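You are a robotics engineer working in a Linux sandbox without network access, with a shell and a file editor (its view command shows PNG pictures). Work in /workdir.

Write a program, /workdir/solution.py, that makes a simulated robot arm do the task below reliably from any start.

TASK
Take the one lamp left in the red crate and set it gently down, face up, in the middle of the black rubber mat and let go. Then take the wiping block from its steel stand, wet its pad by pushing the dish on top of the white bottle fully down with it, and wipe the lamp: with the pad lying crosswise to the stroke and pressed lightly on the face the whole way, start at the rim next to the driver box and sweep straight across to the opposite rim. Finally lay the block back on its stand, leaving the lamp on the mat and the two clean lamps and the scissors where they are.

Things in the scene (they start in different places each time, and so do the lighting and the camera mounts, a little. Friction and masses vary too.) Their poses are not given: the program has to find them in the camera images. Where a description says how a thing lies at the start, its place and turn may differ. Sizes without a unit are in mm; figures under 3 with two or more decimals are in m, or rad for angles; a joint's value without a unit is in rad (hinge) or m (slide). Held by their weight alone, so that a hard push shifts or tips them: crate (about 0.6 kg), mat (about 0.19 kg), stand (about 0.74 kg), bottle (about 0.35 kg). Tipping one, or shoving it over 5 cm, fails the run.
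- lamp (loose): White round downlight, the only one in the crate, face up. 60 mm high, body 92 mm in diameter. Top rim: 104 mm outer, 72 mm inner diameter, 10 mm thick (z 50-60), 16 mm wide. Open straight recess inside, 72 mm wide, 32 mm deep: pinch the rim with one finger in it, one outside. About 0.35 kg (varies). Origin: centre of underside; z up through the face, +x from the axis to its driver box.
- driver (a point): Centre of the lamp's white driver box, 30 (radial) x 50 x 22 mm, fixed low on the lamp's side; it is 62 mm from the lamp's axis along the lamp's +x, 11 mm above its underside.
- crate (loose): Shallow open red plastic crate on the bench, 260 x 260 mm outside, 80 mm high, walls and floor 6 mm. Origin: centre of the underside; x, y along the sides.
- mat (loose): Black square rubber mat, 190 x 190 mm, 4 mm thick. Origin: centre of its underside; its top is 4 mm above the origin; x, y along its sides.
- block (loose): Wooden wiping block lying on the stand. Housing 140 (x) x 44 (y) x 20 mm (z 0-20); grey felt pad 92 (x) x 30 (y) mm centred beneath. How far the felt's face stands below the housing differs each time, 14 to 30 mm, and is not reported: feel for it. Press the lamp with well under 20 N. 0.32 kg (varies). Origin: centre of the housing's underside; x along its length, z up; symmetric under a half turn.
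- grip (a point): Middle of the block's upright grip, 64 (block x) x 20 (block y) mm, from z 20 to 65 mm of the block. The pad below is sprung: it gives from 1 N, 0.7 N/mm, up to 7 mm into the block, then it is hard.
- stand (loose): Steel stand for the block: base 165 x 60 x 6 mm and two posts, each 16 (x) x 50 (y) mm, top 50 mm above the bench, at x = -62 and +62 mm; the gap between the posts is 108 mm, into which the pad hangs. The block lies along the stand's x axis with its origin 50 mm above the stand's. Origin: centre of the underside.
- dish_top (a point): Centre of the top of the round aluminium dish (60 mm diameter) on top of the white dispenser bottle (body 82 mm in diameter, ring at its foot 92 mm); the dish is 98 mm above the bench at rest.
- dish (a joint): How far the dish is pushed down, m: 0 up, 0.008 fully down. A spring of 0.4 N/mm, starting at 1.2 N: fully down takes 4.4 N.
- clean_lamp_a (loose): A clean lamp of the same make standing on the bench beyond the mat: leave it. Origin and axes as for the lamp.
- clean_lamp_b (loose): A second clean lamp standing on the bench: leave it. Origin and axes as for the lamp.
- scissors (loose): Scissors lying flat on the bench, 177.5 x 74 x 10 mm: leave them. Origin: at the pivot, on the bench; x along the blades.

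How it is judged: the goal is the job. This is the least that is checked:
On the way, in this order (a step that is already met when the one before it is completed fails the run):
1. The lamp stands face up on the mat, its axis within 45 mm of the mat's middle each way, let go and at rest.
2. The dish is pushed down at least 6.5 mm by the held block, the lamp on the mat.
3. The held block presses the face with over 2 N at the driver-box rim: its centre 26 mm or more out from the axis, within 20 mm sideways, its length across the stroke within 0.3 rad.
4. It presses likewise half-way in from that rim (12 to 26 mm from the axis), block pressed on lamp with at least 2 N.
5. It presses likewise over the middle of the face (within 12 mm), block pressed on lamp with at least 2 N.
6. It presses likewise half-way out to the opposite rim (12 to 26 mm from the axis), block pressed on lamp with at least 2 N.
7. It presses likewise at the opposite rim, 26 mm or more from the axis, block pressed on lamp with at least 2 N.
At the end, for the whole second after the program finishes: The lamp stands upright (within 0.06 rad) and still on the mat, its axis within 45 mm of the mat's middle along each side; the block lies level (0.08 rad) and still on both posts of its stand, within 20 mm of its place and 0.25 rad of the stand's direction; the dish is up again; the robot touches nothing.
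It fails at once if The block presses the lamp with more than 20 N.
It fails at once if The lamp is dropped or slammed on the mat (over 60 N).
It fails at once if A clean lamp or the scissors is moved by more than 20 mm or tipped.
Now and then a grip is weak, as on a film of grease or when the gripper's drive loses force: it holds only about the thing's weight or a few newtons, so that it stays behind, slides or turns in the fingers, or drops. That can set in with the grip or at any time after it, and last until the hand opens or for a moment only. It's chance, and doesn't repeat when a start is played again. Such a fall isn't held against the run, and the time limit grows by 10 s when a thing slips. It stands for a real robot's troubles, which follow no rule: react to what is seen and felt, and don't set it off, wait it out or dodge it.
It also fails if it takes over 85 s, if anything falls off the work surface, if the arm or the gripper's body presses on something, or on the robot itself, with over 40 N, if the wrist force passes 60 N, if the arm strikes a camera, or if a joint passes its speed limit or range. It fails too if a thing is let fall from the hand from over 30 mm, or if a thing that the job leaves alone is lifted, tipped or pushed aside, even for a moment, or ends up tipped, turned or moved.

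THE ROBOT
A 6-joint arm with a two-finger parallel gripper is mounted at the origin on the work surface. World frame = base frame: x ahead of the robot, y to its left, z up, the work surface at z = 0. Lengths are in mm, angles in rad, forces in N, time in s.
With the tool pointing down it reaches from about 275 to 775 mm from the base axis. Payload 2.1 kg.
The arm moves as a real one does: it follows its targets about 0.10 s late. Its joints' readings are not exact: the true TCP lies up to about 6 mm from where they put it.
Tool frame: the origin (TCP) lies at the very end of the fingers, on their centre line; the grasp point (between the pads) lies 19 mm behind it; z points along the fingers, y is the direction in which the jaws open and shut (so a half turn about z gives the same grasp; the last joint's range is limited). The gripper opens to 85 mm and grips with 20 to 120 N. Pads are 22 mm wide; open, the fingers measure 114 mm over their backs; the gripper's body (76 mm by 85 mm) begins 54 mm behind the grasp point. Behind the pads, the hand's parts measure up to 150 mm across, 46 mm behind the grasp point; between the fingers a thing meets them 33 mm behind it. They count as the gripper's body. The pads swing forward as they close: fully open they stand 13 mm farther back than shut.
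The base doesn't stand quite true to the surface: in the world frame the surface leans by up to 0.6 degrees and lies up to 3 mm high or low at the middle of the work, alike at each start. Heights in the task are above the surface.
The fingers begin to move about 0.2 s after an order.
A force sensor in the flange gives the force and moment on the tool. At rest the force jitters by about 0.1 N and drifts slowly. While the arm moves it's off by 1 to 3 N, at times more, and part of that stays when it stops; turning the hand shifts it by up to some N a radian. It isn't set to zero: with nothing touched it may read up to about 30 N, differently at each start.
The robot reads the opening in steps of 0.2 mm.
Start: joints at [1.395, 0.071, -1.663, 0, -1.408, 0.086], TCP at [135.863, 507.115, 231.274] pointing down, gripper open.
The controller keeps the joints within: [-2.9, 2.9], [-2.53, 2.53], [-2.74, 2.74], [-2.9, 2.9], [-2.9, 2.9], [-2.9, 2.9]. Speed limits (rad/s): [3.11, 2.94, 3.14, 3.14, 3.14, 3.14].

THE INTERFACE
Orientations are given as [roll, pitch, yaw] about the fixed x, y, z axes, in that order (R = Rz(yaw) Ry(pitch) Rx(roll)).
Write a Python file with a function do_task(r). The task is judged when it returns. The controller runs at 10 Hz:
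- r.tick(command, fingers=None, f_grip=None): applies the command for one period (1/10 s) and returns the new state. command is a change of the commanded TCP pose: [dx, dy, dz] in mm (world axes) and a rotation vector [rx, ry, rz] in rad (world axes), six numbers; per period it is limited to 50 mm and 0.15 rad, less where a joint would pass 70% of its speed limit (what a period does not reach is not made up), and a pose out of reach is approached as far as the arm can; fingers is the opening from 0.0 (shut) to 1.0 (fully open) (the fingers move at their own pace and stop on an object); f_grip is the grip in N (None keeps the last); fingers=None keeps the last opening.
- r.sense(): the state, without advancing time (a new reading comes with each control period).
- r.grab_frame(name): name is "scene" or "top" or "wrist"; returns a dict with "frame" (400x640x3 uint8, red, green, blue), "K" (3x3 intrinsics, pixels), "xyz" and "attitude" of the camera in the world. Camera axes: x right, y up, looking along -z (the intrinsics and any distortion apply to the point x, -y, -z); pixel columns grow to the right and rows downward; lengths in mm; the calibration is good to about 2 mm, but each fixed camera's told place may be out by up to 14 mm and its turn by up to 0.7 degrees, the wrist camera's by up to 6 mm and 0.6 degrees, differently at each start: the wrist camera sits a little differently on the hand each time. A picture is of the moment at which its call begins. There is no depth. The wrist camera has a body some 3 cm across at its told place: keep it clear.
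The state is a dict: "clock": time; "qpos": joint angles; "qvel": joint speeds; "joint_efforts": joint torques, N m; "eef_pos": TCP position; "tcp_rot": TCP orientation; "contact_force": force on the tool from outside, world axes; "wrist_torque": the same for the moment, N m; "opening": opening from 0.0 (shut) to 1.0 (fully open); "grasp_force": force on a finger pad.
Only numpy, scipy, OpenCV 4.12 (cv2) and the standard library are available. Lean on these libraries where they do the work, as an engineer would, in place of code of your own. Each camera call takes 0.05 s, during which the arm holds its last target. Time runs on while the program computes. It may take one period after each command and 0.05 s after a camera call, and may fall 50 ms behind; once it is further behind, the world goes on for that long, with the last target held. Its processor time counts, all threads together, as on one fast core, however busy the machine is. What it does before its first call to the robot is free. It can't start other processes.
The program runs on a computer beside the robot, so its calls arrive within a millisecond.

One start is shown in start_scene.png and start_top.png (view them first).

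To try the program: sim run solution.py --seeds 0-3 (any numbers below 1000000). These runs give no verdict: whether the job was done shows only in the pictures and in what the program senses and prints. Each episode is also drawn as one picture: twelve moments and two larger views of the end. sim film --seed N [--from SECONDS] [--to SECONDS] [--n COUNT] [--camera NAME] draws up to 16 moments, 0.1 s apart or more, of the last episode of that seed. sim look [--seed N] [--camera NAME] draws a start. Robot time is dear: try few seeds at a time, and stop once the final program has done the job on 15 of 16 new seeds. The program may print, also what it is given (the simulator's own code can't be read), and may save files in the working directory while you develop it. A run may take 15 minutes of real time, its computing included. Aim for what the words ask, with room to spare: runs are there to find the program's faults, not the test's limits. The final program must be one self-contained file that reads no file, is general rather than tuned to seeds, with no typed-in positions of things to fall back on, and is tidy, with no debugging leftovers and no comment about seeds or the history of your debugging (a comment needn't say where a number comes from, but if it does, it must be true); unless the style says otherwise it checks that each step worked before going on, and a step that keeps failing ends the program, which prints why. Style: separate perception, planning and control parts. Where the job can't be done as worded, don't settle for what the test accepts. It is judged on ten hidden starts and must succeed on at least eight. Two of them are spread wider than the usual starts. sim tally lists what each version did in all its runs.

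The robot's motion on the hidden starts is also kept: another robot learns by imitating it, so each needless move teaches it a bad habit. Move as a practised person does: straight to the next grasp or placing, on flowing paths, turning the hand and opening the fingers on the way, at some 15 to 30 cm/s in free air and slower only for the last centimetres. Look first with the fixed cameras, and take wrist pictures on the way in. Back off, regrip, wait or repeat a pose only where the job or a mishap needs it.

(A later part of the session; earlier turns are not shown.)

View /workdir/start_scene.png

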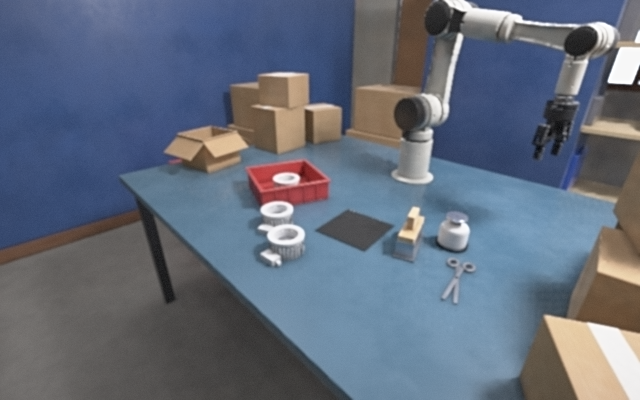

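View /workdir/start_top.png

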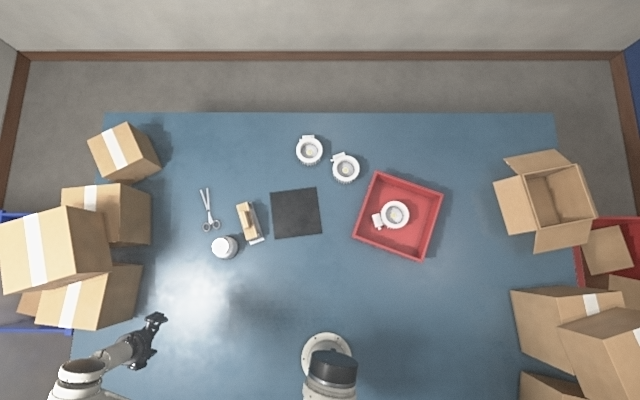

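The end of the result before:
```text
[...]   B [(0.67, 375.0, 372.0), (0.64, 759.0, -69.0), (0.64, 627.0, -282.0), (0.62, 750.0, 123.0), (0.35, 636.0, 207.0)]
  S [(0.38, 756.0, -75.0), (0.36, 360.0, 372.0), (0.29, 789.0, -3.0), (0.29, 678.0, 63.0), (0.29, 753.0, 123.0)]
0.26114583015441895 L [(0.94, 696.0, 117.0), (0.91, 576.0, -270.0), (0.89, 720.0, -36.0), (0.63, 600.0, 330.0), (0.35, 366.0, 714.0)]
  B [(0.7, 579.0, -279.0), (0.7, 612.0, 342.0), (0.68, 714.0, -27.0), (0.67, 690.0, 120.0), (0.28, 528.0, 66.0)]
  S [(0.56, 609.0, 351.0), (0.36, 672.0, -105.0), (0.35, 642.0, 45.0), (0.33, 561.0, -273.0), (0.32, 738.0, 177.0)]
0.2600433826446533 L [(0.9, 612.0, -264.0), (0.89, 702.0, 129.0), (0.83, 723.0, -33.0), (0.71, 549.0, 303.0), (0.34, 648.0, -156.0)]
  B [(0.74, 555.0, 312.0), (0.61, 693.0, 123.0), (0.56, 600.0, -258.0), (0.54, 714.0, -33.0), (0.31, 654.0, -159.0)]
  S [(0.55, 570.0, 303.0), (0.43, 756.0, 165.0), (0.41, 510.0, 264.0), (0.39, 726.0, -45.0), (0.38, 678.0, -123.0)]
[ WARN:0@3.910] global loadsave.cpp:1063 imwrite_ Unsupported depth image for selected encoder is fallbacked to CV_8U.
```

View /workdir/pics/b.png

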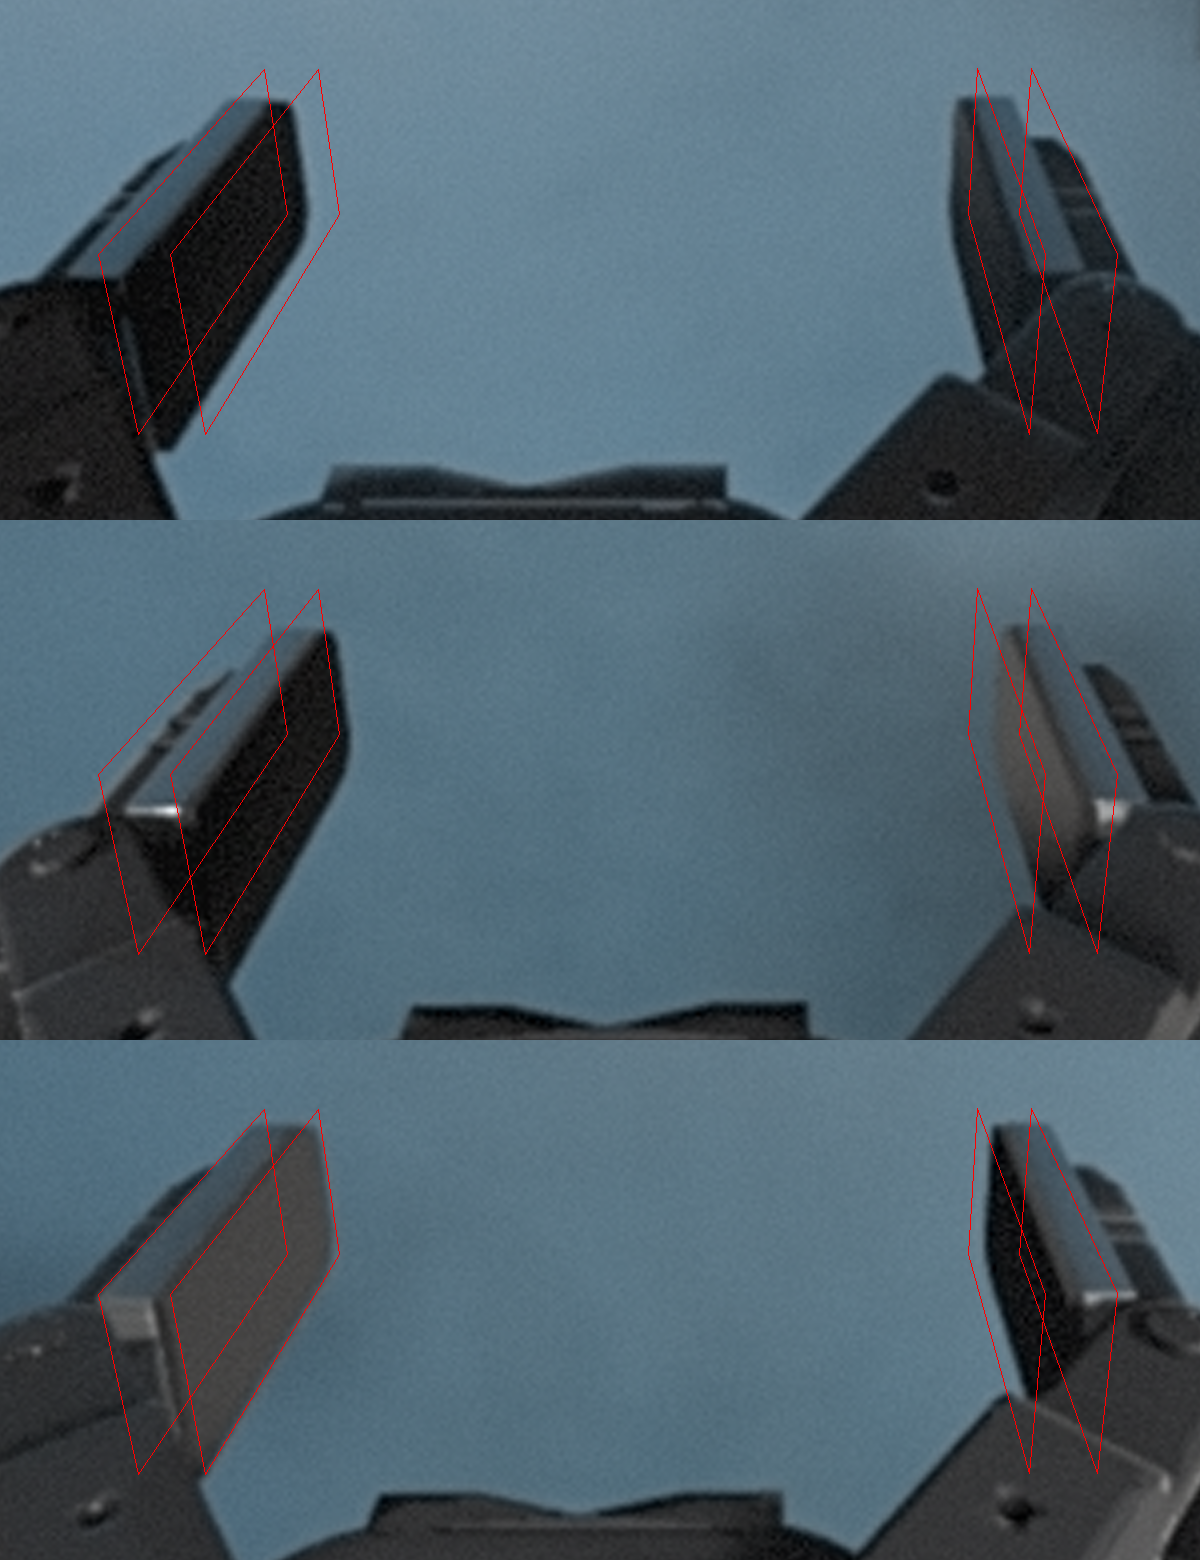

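```bash
cd /workdir; cat > dev/a_head.py <<'E'
"""Set the lamp on the mat, wet the wiping block, wipe the lamp and put the block back.

Perception  finds the things in the fixed cameras and refines them with the wrist camera.
Planning    chooses the grips and lays out overlapping strokes that clear the obstacles.
Control     plays the strokes, feels for contact and watches the grip.
Task        runs the steps, checks each one and takes a slipped thing up again.

Lengths are in mm, angles in rad, forces in N; poses are 4 x 4 matrices.
"""
from dataclasses import dataclass

import cv2
import numpy as np
from scipy.spatial.transform import Rotation

cv2.setNumThreads(1)

# Sizes of the things and of the hand.
LAMP_HEIGHT, RIM_OUTER, RIM_INNER, DRIVER_REACH = 60.0, 52.0, 36.0, 77.0
RIM_MIDDLE = (RIM_OUTER + RIM_INNER) / 2
CRATE_SIDE, CRATE_HEIGHT, CRATE_WALL = 260.0, 80.0, 6.0
MAT_SIDE, MAT_TOP = 190.0, 4.0
STAND_TOP, GRIP_TOP, GRIP_WIDTH = 50.0, 65.0, 20.0
PAD_SHORTEST, PAD_LONGEST, PAD_TRAVEL = 14.0, 30.0, 7.0
DISH_TOP, DISH_TRAVEL = 98.0, 8.0
FULL_OPENING, FINGER_THICKNESS, FINGER_SWING = 85.0, 14.5, 13.0
PERIOD = 0.1


class Failure(Exception):
    """A step can't be completed; the message says why."""


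class Slip(Exception):
    """The held thing is no longer where it was gripped."""


def make_pose(position, yaw=0.0):
    pose = np.eye(4)
    pose[:2, :2] = [[np.cos(yaw), -np.sin(yaw)], [np.sin(yaw), np.cos(yaw)]]
    pose[:3, 3] = position
    return pose


def pose_from_angles(position, angles):
    pose = make_pose(position)
    pose[:3, :3] = Rotation.from_euler("xyz", angles).as_matrix()
    return pose


def transform(pose, points):
    return np.asarray(points, float) @ pose[:3, :3].T + pose[:3, 3]


def yaw_of(pose):
    return np.arctan2(pose[1, 0], pose[0, 0])


def tilt_of(pose):
    return np.arccos(np.clip(pose[2, 2], -1.0, 1.0))


def heading(angle):
    return np.array([np.cos(angle), np.sin(angle), 0.0])


def wrap(angle, period=2 * np.pi):
    return (angle + period / 2) % period - period / 2


E
cat > dev/b_perc.py <<'E'
# --------------------------------------------------------------------------------------
# Perception
# --------------------------------------------------------------------------------------

class Box:
    """Axis-aligned solid between two corners."""

    def __init__(self, low, high):
        self.low, self.high = np.minimum(low, high).astype(float), np.maximum(low, high)

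    def hides(self, points, eye):
        ray = eye - points + 1e-9
        a, b = (self.low + 0.3 - points) / ray, (self.high - 0.3 - points) / ray
        return np.minimum(a, b).max(1).clip(0) < np.maximum(a, b).min(1).clip(None, 1)

    def edges(self, spacing, bottom=True):
        x0, y0, z0 = self.low
        x1, y1, z1 = self.high
        corners = [(x0, y0), (x1, y0), (x1, y1), (x0, y1)]
        lines = [line((*c, z0), (*c, z1), spacing) for c in corners if z1 - z0 > spacing]
        for z in (z1, z0) if bottom else (z1,):
            lines += [line((*corners[i - 1], z), (*corners[i], z), spacing) for i in range(4)]
        return np.vstack(lines)


class Drum:
    """Solid cylinder about the z axis."""

    def __init__(self, radius, bottom, top):
        self.radius, self.bottom, self.top = radius, bottom, top

    def hides(self, points, eye):
        ray = eye - points + 1e-9
        a = (self.bottom + 0.3 - points[:, 2]) / ray[:, 2]
        b = (self.top - 0.3 - points[:, 2]) / ray[:, 2]
        enter, leave = np.minimum(a, b).clip(0), np.maximum(a, b).clip(None, 1)
        nearest = -(points[:, :2] * ray[:, :2]).sum(1) / (ray[:, :2] ** 2).sum(1)
        closest = points[:, :2] + np.clip(nearest, enter, leave)[:, None] * ray[:, :2]
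        return (enter < leave) & (np.linalg.norm(closest, axis=1) < self.radius - 0.3)


def line(start, end, spacing):
    """Rows of (point, tangent) along a straight edge."""
    start, end = np.array(start, float), np.array(end, float)
    length = np.linalg.norm(end - start)
    count = max(2, round(length / spacing))
    share = (np.arange(count)[:, None] + 1.0) / (count + 1)
    return np.hstack([start + share * (end - start), np.tile((end - start) / length, (count, 1))])


def circle(radius, z, count):
    """Rows of (point, tangent) along a level circle."""
    angle = np.linspace(0, 2 * np.pi, count, endpoint=False)
    c, s = np.cos(angle), np.sin(angle)
    return np.column_stack([radius * c, radius * s, np.full(count, z), -s, c, np.zeros(count)])


class Shape:
    """The edges a thing shows in a picture and the solids that may hide them."""

    def __init__(self, edges, solids=()):
        edges = np.vstack(edges)
        self.points, self.tangents, self.solids = edges[:, :3], edges[:, 3:], solids

    def hides(self, points, eye):
        hidden = np.zeros(len(points), bool)
        for solid in self.solids:
            hidden |= solid.hides(points, eye)
        return hidden


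DRIVER = Box((47, -25, 0), (DRIVER_REACH, 25, 22))
HOUSING = Box((-70, -22, 0), (70, 22, 20))
GRIP = Box((-32, -GRIP_WIDTH / 2, 19), (32, GRIP_WIDTH / 2, GRIP_TOP))
LAMP_SOLIDS = (Drum(RIM_OUTER, 50, LAMP_HEIGHT), Drum(46, 0, 51))
RIM_EDGES = [circle(RIM_OUTER, LAMP_HEIGHT, 64), circle(RIM_INNER, LAMP_HEIGHT, 48)]
RIM = Shape(RIM_EDGES, LAMP_SOLIDS)
LAMP = Shape(RIM_EDGES + [DRIVER.edges(5, bottom=False)], LAMP_SOLIDS + (DRIVER,))
BLOCK = Shape([HOUSING.edges(5), GRIP.edges(5, bottom=False)], (HOUSING, GRIP))
MAT = Shape([Box((-MAT_SIDE / 2, -MAT_SIDE / 2, 0),
                 (MAT_SIDE / 2, MAT_SIDE / 2, MAT_TOP)).edges(8, bottom=False)])
BOTTLE_RINGS = ((30.0, DISH_TOP), (41.0, 60.0), (46.0, 3.0))
BOTTLE = Shape([circle(radius, z, 48) for radius, z in BOTTLE_RINGS],
               (Drum(30, DISH_TOP - 4, DISH_TOP), Drum(41, 0, 60)))


def hand_solids(gap):
    """The fingers and their linkage in the tool frame, a little oversize."""
    fingers = [Box((-14, side * (gap / 2 - 2), -60),
                   (14, side * (gap / 2 + FINGER_THICKNESS + 2), 2)) for side in (1, -1)]
    return fingers + [Box((-24, -78, -130), (22, 78, -42))]


def open_pad_outline(origin):
    """Outline of the two fully open pads in the tool frame, about the given origin."""
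    lines = []
    for side in (1, -1):
        inner, outer, tip = side * FULL_OPENING / 2, side * (FULL_OPENING / 2 + 7), -FINGER_SWING
        lines += [line((9, inner, tip), (-9, inner, tip), 1.5),
                  line((-11, inner, tip - 3), (-11, inner, tip - 28), 2),
                  line((11, inner, tip - 3), (11, inner, tip - 34), 3),
                  line((10, inner, tip - 0.5), (10, outer, tip - 0.5), 1)]
    return Shape([np.vstack(lines) - [*origin, 0, 0, 0]])


class View:
    """One picture with its camera; `occluders` are (pose, solids) standing in the way."""

    def __init__(self, image, intrinsics, pose, occluders=()):
        self.image, self.intrinsics, self.occluders = image, intrinsics, occluders
        self.eye = pose[:3, 3]
        self.matrix = intrinsics @ np.diag([1.0, -1.0, -1.0]) @ pose[:3, :3].T

    def project(self, points):
        rays = (points - self.eye) @ self.matrix.T
        return rays[:, :2] / rays[:, 2:].clip(1e-3)

    def sees(self, shape, pose, points=None):
        """Which of the shape's points are inside the picture and not hidden."""
        points = shape.points if points is None else points
        world = transform(pose, points)
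        pixels = self.project(world)
        seen = ((pixels > 4) & (pixels < 2 * self.intrinsics[:2, 2] - 12)).all(1)
        seen &= ~shape.hides(points, transform(np.linalg.inv(pose), self.eye))
        for frame, solids in self.occluders:
            back = np.linalg.inv(frame)
            for solid in solids:
                seen &= ~solid.hides(transform(back, world), transform(back, self.eye))
        return seen

    def outline(self, shape, pose):
        """World points, pixels and picture normals of the shape's visible edges."""
        seen = self.sees(shape, pose)
        world = transform(pose, shape.points[seen])
        pixels = self.project(world)
        along = self.project(world + shape.tangents[seen] @ pose[:3, :3].T) - pixels
        along /= np.linalg.norm(along, axis=1, keepdims=True) + 1e-9
        return world, pixels, along[:, ::-1] * [1, -1]

    def sample(self, pixels):
        return cv2.remap(self.image, pixels.astype(np.float32), None, cv2.INTER_LINEAR,
                         borderMode=cv2.BORDER_REPLICATE).astype(np.float32)


class Plan:
    """A grid on the bench onto which pictures are rectified."""

    def __init__(self, low, high, cell):
        self.low, self.cell = np.array(low, float), cell
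        self.size = tuple(int(n) + 1 for n in (np.array(high) - low) / cell)

    def rectify(self, view, z):
        warp = view.matrix @ np.column_stack([[self.cell, 0, 0], [0, self.cell, 0],
                                              np.array([*self.low, z]) - view.eye])
        return cv2.warpPerspective(view.image, warp, self.size, borderMode=cv2.BORDER_REPLICATE,
                                   flags=cv2.INTER_LINEAR | cv2.WARP_INVERSE_MAP)

    def place(self, cell):
        return self.low + self.cell * np.array(cell)

    def rings(self, view, z, radii):
        """Per cell, how well level circles about it at height z lie on edges."""
        field = edge_field(self.rectify(view, z), 0.7)
        half = int(max(radii) / self.cell) + 3
        y, x = np.mgrid[-half:half + 1, -half:half + 1]
        weight = sum(np.exp(-1.4 * (np.hypot(x, y) - r / self.cell) ** 2) for r in radii)
        weight, angle = weight / weight.sum(), 2 * np.arctan2(y, x)
        return (cv2.filter2D(field[0], -1, weight * np.cos(angle))
                + cv2.filter2D(field[1], -1, weight * np.sin(angle)))

    def rectangles(self, mask, length, width, slack):
        """(xy, yaw) of the mask's blobs whose bounding rectangle has that size, best first."""
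        mask = cv2.morphologyEx(mask.astype(np.uint8), cv2.MORPH_OPEN, np.ones((3, 3), np.uint8))
        found = []
        for contour in cv2.findContours(mask, cv2.RETR_EXTERNAL, cv2.CHAIN_APPROX_SIMPLE)[0]:
            centre, (a, b), degrees = cv2.minAreaRect(contour)
            misfit = max(abs(max(a, b) * self.cell - length), abs(min(a, b) * self.cell - width))
            if misfit < slack and cv2.contourArea(contour) > 0.6 * a * b:
                found.append((misfit, self.place(centre), np.radians(degrees + 90 * (b > a))))
        return [item[1:] for item in sorted(found, key=lambda item: item[0])]


WORK_AREA = Plan((120, -700), (930, 700), 3.5)


def edge_field(image, blur):
    """Cosine and sine of twice the edge direction, fading out where the edge is faint."""
    smooth = cv2.GaussianBlur(image.astype(np.float32), (0, 0), blur)
    gx, gy = (cv2.Sobel(smooth, cv2.CV_32F, *d, scale=1 / 8) for d in ((1, 0), (0, 1)))
    mean = np.full((1, 3), 1 / 3, np.float32)
    xx, yy, xy = (cv2.transform(product, mean) for product in (gx * gx, gy * gy, gx * gy))
    energy = xx + yy + 9 / (2 * blur) ** 2 * 2
    return (xx - yy) / energy, 2 * xy / energy


def search_shift(view, shape, pose, reach):
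    """Slide the shape's outline up to `reach` pixels over the picture to its best match."""
    world, pixels, normals = view.outline(shape, pose)
    if len(world) < 20:
        return pose
    cells = np.round(pixels).astype(int)
    low, high = cells.min(0) - reach, cells.max(0) + reach + 1
    padded = cv2.copyMakeBorder(view.image, *[reach] * 4, cv2.BORDER_REPLICATE)
    field = edge_field(padded[low[1] + reach:high[1] + reach, low[0] + reach:high[0] + reach], 1.2)
    span = 2 * reach + 1
    score = np.zeros((span, span), np.float32)
    for (u, v), (nx, ny) in zip(cells - low - reach, normals):
        window = np.s_[v:v + span, u:u + span]
        score += (nx * nx - ny * ny) * field[0][window] + 2 * nx * ny * field[1][window]
    shift = np.array(cv2.minMaxLoc(score)[3]) - reach
    centre = world.mean(0)
    ray = np.linalg.solve(view.matrix, [*(view.project(centre[None])[0] + shift), 1.0])
    return make_pose(view.eye + ray * (centre[2] - view.eye[2]) / ray[2] - centre) @ pose


def nearest_edges(view, pixels, normals, reach):
    """Distance along each normal to the picture's most likely edge, and that edge's weight."""
    steps = np.arange(-reach - 2, reach + 3)
    across = pixels[:, None] + steps[:, None] * normals[:, None]
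    along = normals[:, None, ::-1] * [1, -1]
    profile = sum(view.sample(across + k * along) for k in (-1, 0, 1)) / 3
    slope = np.linalg.norm(profile[:, 2:] - profile[:, :-2], axis=2) / 2
    left, middle, right = slope[:, :-2], slope[:, 1:-1], slope[:, 2:]
    strength = np.where((middle >= left) & (middle > right), middle ** 2 / (middle ** 2 + 25), 0)
    best = (strength * np.exp(-(steps[2:-2] / reach) ** 2)).argmax(1)
    at = np.arange(len(pixels)), best
    bend = np.minimum(left[at] - 2 * middle[at] + right[at], -1e-6)
    return best - reach + np.clip((left[at] - right[at]) / (2 * bend), -0.5, 0.5), strength[at]


def fit_pose(view, shape, pose, spread, reaches=(5, 3, 2)):
    """Pull the shape's edges onto the picture's.

    `spread` says how far the pose may be off: x, y, z and turns about them.
    Returns the pose and the share of the visible outline that lies on edges.
    """
    stiffness, total, support = 1 / np.square(spread), np.zeros(6), 0.0
    for reach in reaches:
        world, pixels, normals = view.outline(shape, pose)
        if len(world) < 20:
            return pose, 0.0
        offsets, strength = nearest_edges(view, pixels, normals, reach)
        depth = (world - view.eye) @ view.matrix[2]
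        slide = (normals @ view.matrix[:2]
                 - (normals * pixels).sum(1)[:, None] * view.matrix[2]) / depth[:, None]
        jacobian = np.hstack([slide, np.cross(world - pose[:3, 3], slide)])
        step = np.zeros(6)
        for scale in (reach, reach / 2, reach / 3, reach / 4):
            weight = strength / (1 + ((offsets - jacobian @ step) / scale) ** 2) ** 2
            step = np.linalg.solve(jacobian.T * weight @ jacobian + np.diag(stiffness),
                                   jacobian.T @ (weight * offsets) - stiffness * total)
        total += step
        pose = pose.copy()
        pose[:3, :3] = Rotation.from_rotvec(step[3:]).as_matrix() @ pose[:3, :3]
        pose[:3, 3] += step[:3]
        support = np.mean((np.abs(offsets - jacobian @ step) < 1.0) & (strength > 0.25))
    return pose, support


def turn_to_driver(view, lamp):
    """The lamp's pose turned so that its x axis points at the white box beside it."""
    angles = np.radians(np.arange(0, 360, 4))
    radii = np.arange(58, DRIVER_REACH - 1, 3.0)
    points = np.array([r * heading(a) + [0, 0, 22] for a in angles for r in radii])
    seen = view.sees(RIM, lamp, points).reshape(len(angles), -1)
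    white = view.sample(view.project(transform(lamp, points))[None]).min(2).reshape(seen.shape)
    white = np.where(seen, white - np.median(white[seen]), 0.0)
    window = np.abs(wrap(angles[:, None] - angles)) < 0.36
    score = window @ white.sum(1) / (window @ seen.sum(1) + 8)
    return lamp @ make_pose((0, 0, 0), angles[score.argmax()])


def is_red(picture):
    red, green, blue = cv2.split(picture.astype(np.float32))
    return (red > 1.35 * green + 5) & (red > 1.3 * blue + 5)


def is_wood(picture):
    red, green, blue = cv2.split(picture.astype(np.float32))
    return (red > 1.06 * blue + 4) & (green > blue + 3) & (red < 1.5 * green)


def peak_cells(score, count, apart):
    score, cells = score.copy(), []
    for _ in range(count):
        cells.append(cv2.minMaxLoc(score)[3])
        cv2.circle(score, cells[-1], apart, -9.0, -1)
    return cells


def best_near(score, cell, reach):
    """Highest score within `reach` cells of a cell, and where it is."""
    low = np.maximum(np.array(cell) - reach, 0)
    _, value, _, at = cv2.minMaxLoc(score[low[1]:cell[1] + reach + 1, low[0]:cell[0] + reach + 1])
    return value, low + at


ON_BENCH = (20, 20, 1e-3, 1e-4, 1e-4, 0.2)


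def find_crate(top):
    found = WORK_AREA.rectangles(is_red(WORK_AREA.rectify(top, CRATE_HEIGHT)),
                                 CRATE_SIDE, CRATE_SIDE, 45)
    if not found:
        raise Failure("the crate is not to be seen")
    return make_pose((*found[0][0], 0), found[0][1])


def find_mat(top):
    picture = cv2.GaussianBlur(WORK_AREA.rectify(top, MAT_TOP), (0, 0), 1)
    brightness = picture.max(2)
    fits = []
    for share in (0.4, 0.55, 0.7, 0.85):
        dark = brightness < share * np.median(brightness)
        for xy, yaw in WORK_AREA.rectangles(dark, MAT_SIDE, MAT_SIDE, 35)[:1]:
            fits.append(fit_pose(top, MAT, make_pose((*xy, 0), yaw), ON_BENCH))
        if fits and fits[-1][1] > 0.8:
            break
    if not fits:
        raise Failure("the mat is not to be seen")
    return max(fits, key=lambda fit: fit[1])[0]


def find_block(top):
    found = WORK_AREA.rectangles(is_wood(WORK_AREA.rectify(top, STAND_TOP + 20)), 140, 48, 30)
    if not found:
        raise Failure("the wiping block is not to be seen")
    xy, yaw = found[0]
    return fit_pose(top, BLOCK, make_pose((*xy, STAND_TOP), yaw), ON_BENCH, (2, 2))[0]


def find_round_things(top, side, crate):
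    """Poses of the lamp in the crate, of the bottle and of the two clean lamps."""
    lamp_score = WORK_AREA.rings(top, LAMP_HEIGHT + 2, (RIM_OUTER, RIM_INNER))
    top_score = sum(WORK_AREA.rings(top, z, (r,)) for r, z in BOTTLE_RINGS) / 3
    side_score = WORK_AREA.rings(side, DISH_TOP, (BOTTLE_RINGS[0][0],))
    cells = peak_cells(np.maximum(lamp_score, top_score), 4, 22)
    lamp = min(cells, key=lambda c: np.linalg.norm(WORK_AREA.place(c) - crate[:2, 3]))
    if np.linalg.norm(WORK_AREA.place(lamp) - crate[:2, 3]) > CRATE_SIDE / 2:
        raise Failure("there is no lamp to be seen in the crate")
    cells.remove(lamp)
    bottle = max(cells, key=lambda c: best_near(top_score, c, 5)[0] - best_near(lamp_score, c, 5)[0]
                 + 0.3 * best_near(side_score, c, 12)[0])
    cells.remove(bottle)

    def pose_at(score, cell, z):
        return make_pose((*WORK_AREA.place(best_near(score, cell, 5)[1]), z))

    rim = fit_pose(top, RIM, pose_at(lamp_score, lamp, CRATE_WALL), ON_BENCH, (2, 2))[0]
    return (turn_to_driver(top, rim), pose_at(top_score, bottle, 0),
            [pose_at(lamp_score, cell, 0) for cell in cells])


def calibrate_mount(image, intrinsics, told):
    """The wrist camera's true pose in the tool frame, from where it sees the open pads."""
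    view, origin = View(image, intrinsics, told), make_pose(told[:3, 3])
    pads = open_pad_outline(told[:3, 3])
    start = search_shift(view, pads, origin, 20)
    seen, support = fit_pose(view, pads, start, (4, 4, 3, 0.003, 0.003, 0.005), (4, 3, 2))
    if support < 0.5:
        return told
    return origin @ np.linalg.inv(seen) @ told


E
cat > dev/viz.py <<'E'
import numpy as np,cv2
def draw(im,view,shape,pose,k,col=(255,0,0)):
    _,px,_=view.outline(shape,pose)
    for p in px: cv2.circle(im,tuple(np.int32((p+.5)*k*8-4)),8,col,-1,cv2.LINE_AA,3)
def big(view,k): return cv2.resize(view.image,None,fx=k,fy=k,interpolation=cv2.INTER_CUBIC)
def sheet(ims,n,f):
    while len(ims)%n: ims.append(np.zeros_like(ims[0]))
    cv2.imwrite(f,np.vstack([np.hstack(ims[i:i+n]) for i in range(0,len(ims),n)])[...,::-1])
E
cat > dev/t1.py <<'E'
exec(open('dev/a_head.py').read()+open('dev/b_perc.py').read()+open('dev/viz.py').read())
import glob,pickle,time
np.set_printoptions(precision=2,suppress=True,linewidth=200)
V=lambda s:View(s['frame'],s['K'],pose_from_angles(s['xyz'],s['attitude']))
A=[];B=[]
for f in sorted(glob.glob('data/g_*.pkl')):
    d=pickle.load(open(f,'rb'));t=time.process_time()
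    top,side=V(d['top']),V(d['scene'])
    c=find_crate(top);m=find_mat(top);b=find_block(top);l,bo,cl=find_round_things(top,side,c)
    t1=time.process_time()
    w=d['wrist'];tool=pose_from_angles(d['s']['eef_pos'],d['s']['tcp_rot'])
    told=np.linalg.inv(tool)@pose_from_angles(w['xyz'],w['attitude'])
    mt=calibrate_mount(w['frame'],w['K'],told)
    v=View(w['frame'],w['K'],mt);pads=open_pad_outline((0,0,0))
    print(round(t1-t,2),round(time.process_time()-t1,3),(mt-told)[:3,3],np.degrees(Rotation.from_matrix(mt[:3,:3]@told[:3,:3].T).as_rotvec()),fit_pose(v,pads,np.eye(4),[1e-3]*6,(2,))[1], 'lamp in crate',(np.linalg.inv(c)@l)[:2,3],'blk yaw',round(wrap(yaw_of(b),np.pi),2))
    im=big(top,2.2)
    for s,p in((MAT,m),(BLOCK,b),(LAMP,l),(BOTTLE,bo)): draw(im,top,s,p,2.2,(0,255,0) if s is LAMP else (255,0,0))
    A.append(im[240:650,330:1080])
    im=big(v,3);draw(im,v,pads,np.eye(4),3);B.append(im[690:1050,450:1290])
sheet(A[:8],2,'pics/a.png');sheet(B[:8],2,'pics/b.png')
E
python3 dev/t1.py
```

View /workdir/pics/a.png

View /workdir/pics/b.png

```text
0.21 0.017 [1.09 3.   2.38] [ 0.04  0.01 -0.13] 0.8536585365853658 lamp in crate [-25.83  43.75] blk yaw -0.16
0.16 0.01 [ 1.86 -2.88  3.37] [-0.02  0.02 -0.03] 0.8658536585365854 lamp in crate [  9.61 -37.7 ] blk yaw 0.09
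0.15 0.009 [-1.42 -1.26  3.88] [-0.03  0.03  0.05] 0.8536585365853658 lamp in crate [-6.72 35.5 ] blk yaw -0.15
0.17 0.009 [-4.94 -2.38 -1.63] [ 0.05  0.01 -0.18] 0.926829268292683 lamp in crate [ 36.47 -23.61] blk yaw -0.35
0.15 0.011 [-2.02 -1.04 -3.24] [ 0.01 -0.   -0.07] 0.7439024390243902 lamp in crate [-18.03  -0.87] blk yaw 0.08
0.14 0.008 [ 3.37 -1.94  0.74] [ 0.07  0.01 -0.2 ] 0.8658536585365854 lamp in crate [ 1.82 36.45] blk yaw 0.09
0.13 0.012 [-1.    0.58  2.76] [-0.03  0.01  0.1 ] 0.9512195121951219 lamp in crate [-19.98  39.54] blk yaw -0.01
0.14 0.008 [-0.83 -2.8   5.58] [-0.08  0.03  0.15] 0.7560975609756098 lamp in crate [-17.81 -12.6 ] blk yaw -0.03
0.14 0.009 [-0.19  1.16  3.35] [ 0.04  0.01 -0.15] 0.6585365853658537 lamp in crate [ 5.96 21.74] blk yaw 0.09
0.15 0.009 [-1.08 -3.23  2.34] [ 0.06  0.02 -0.15] 0.9146341463414634 lamp in crate [ -9.56 -34.1 ] blk yaw 0.08
0.14 0.01 [ 2.15  2.77 -1.07] [ 0.02  0.01 -0.04] 0.8902439024390244 lamp in crate [ 33.46 -36.58] blk yaw 0.33
0.15 0.01 [ 3.57 -2.43  0.07] [ 0.04  0.   -0.17] 0.6341463414634146 lamp in crate [-37.89  30.07] blk yaw 0.03
```

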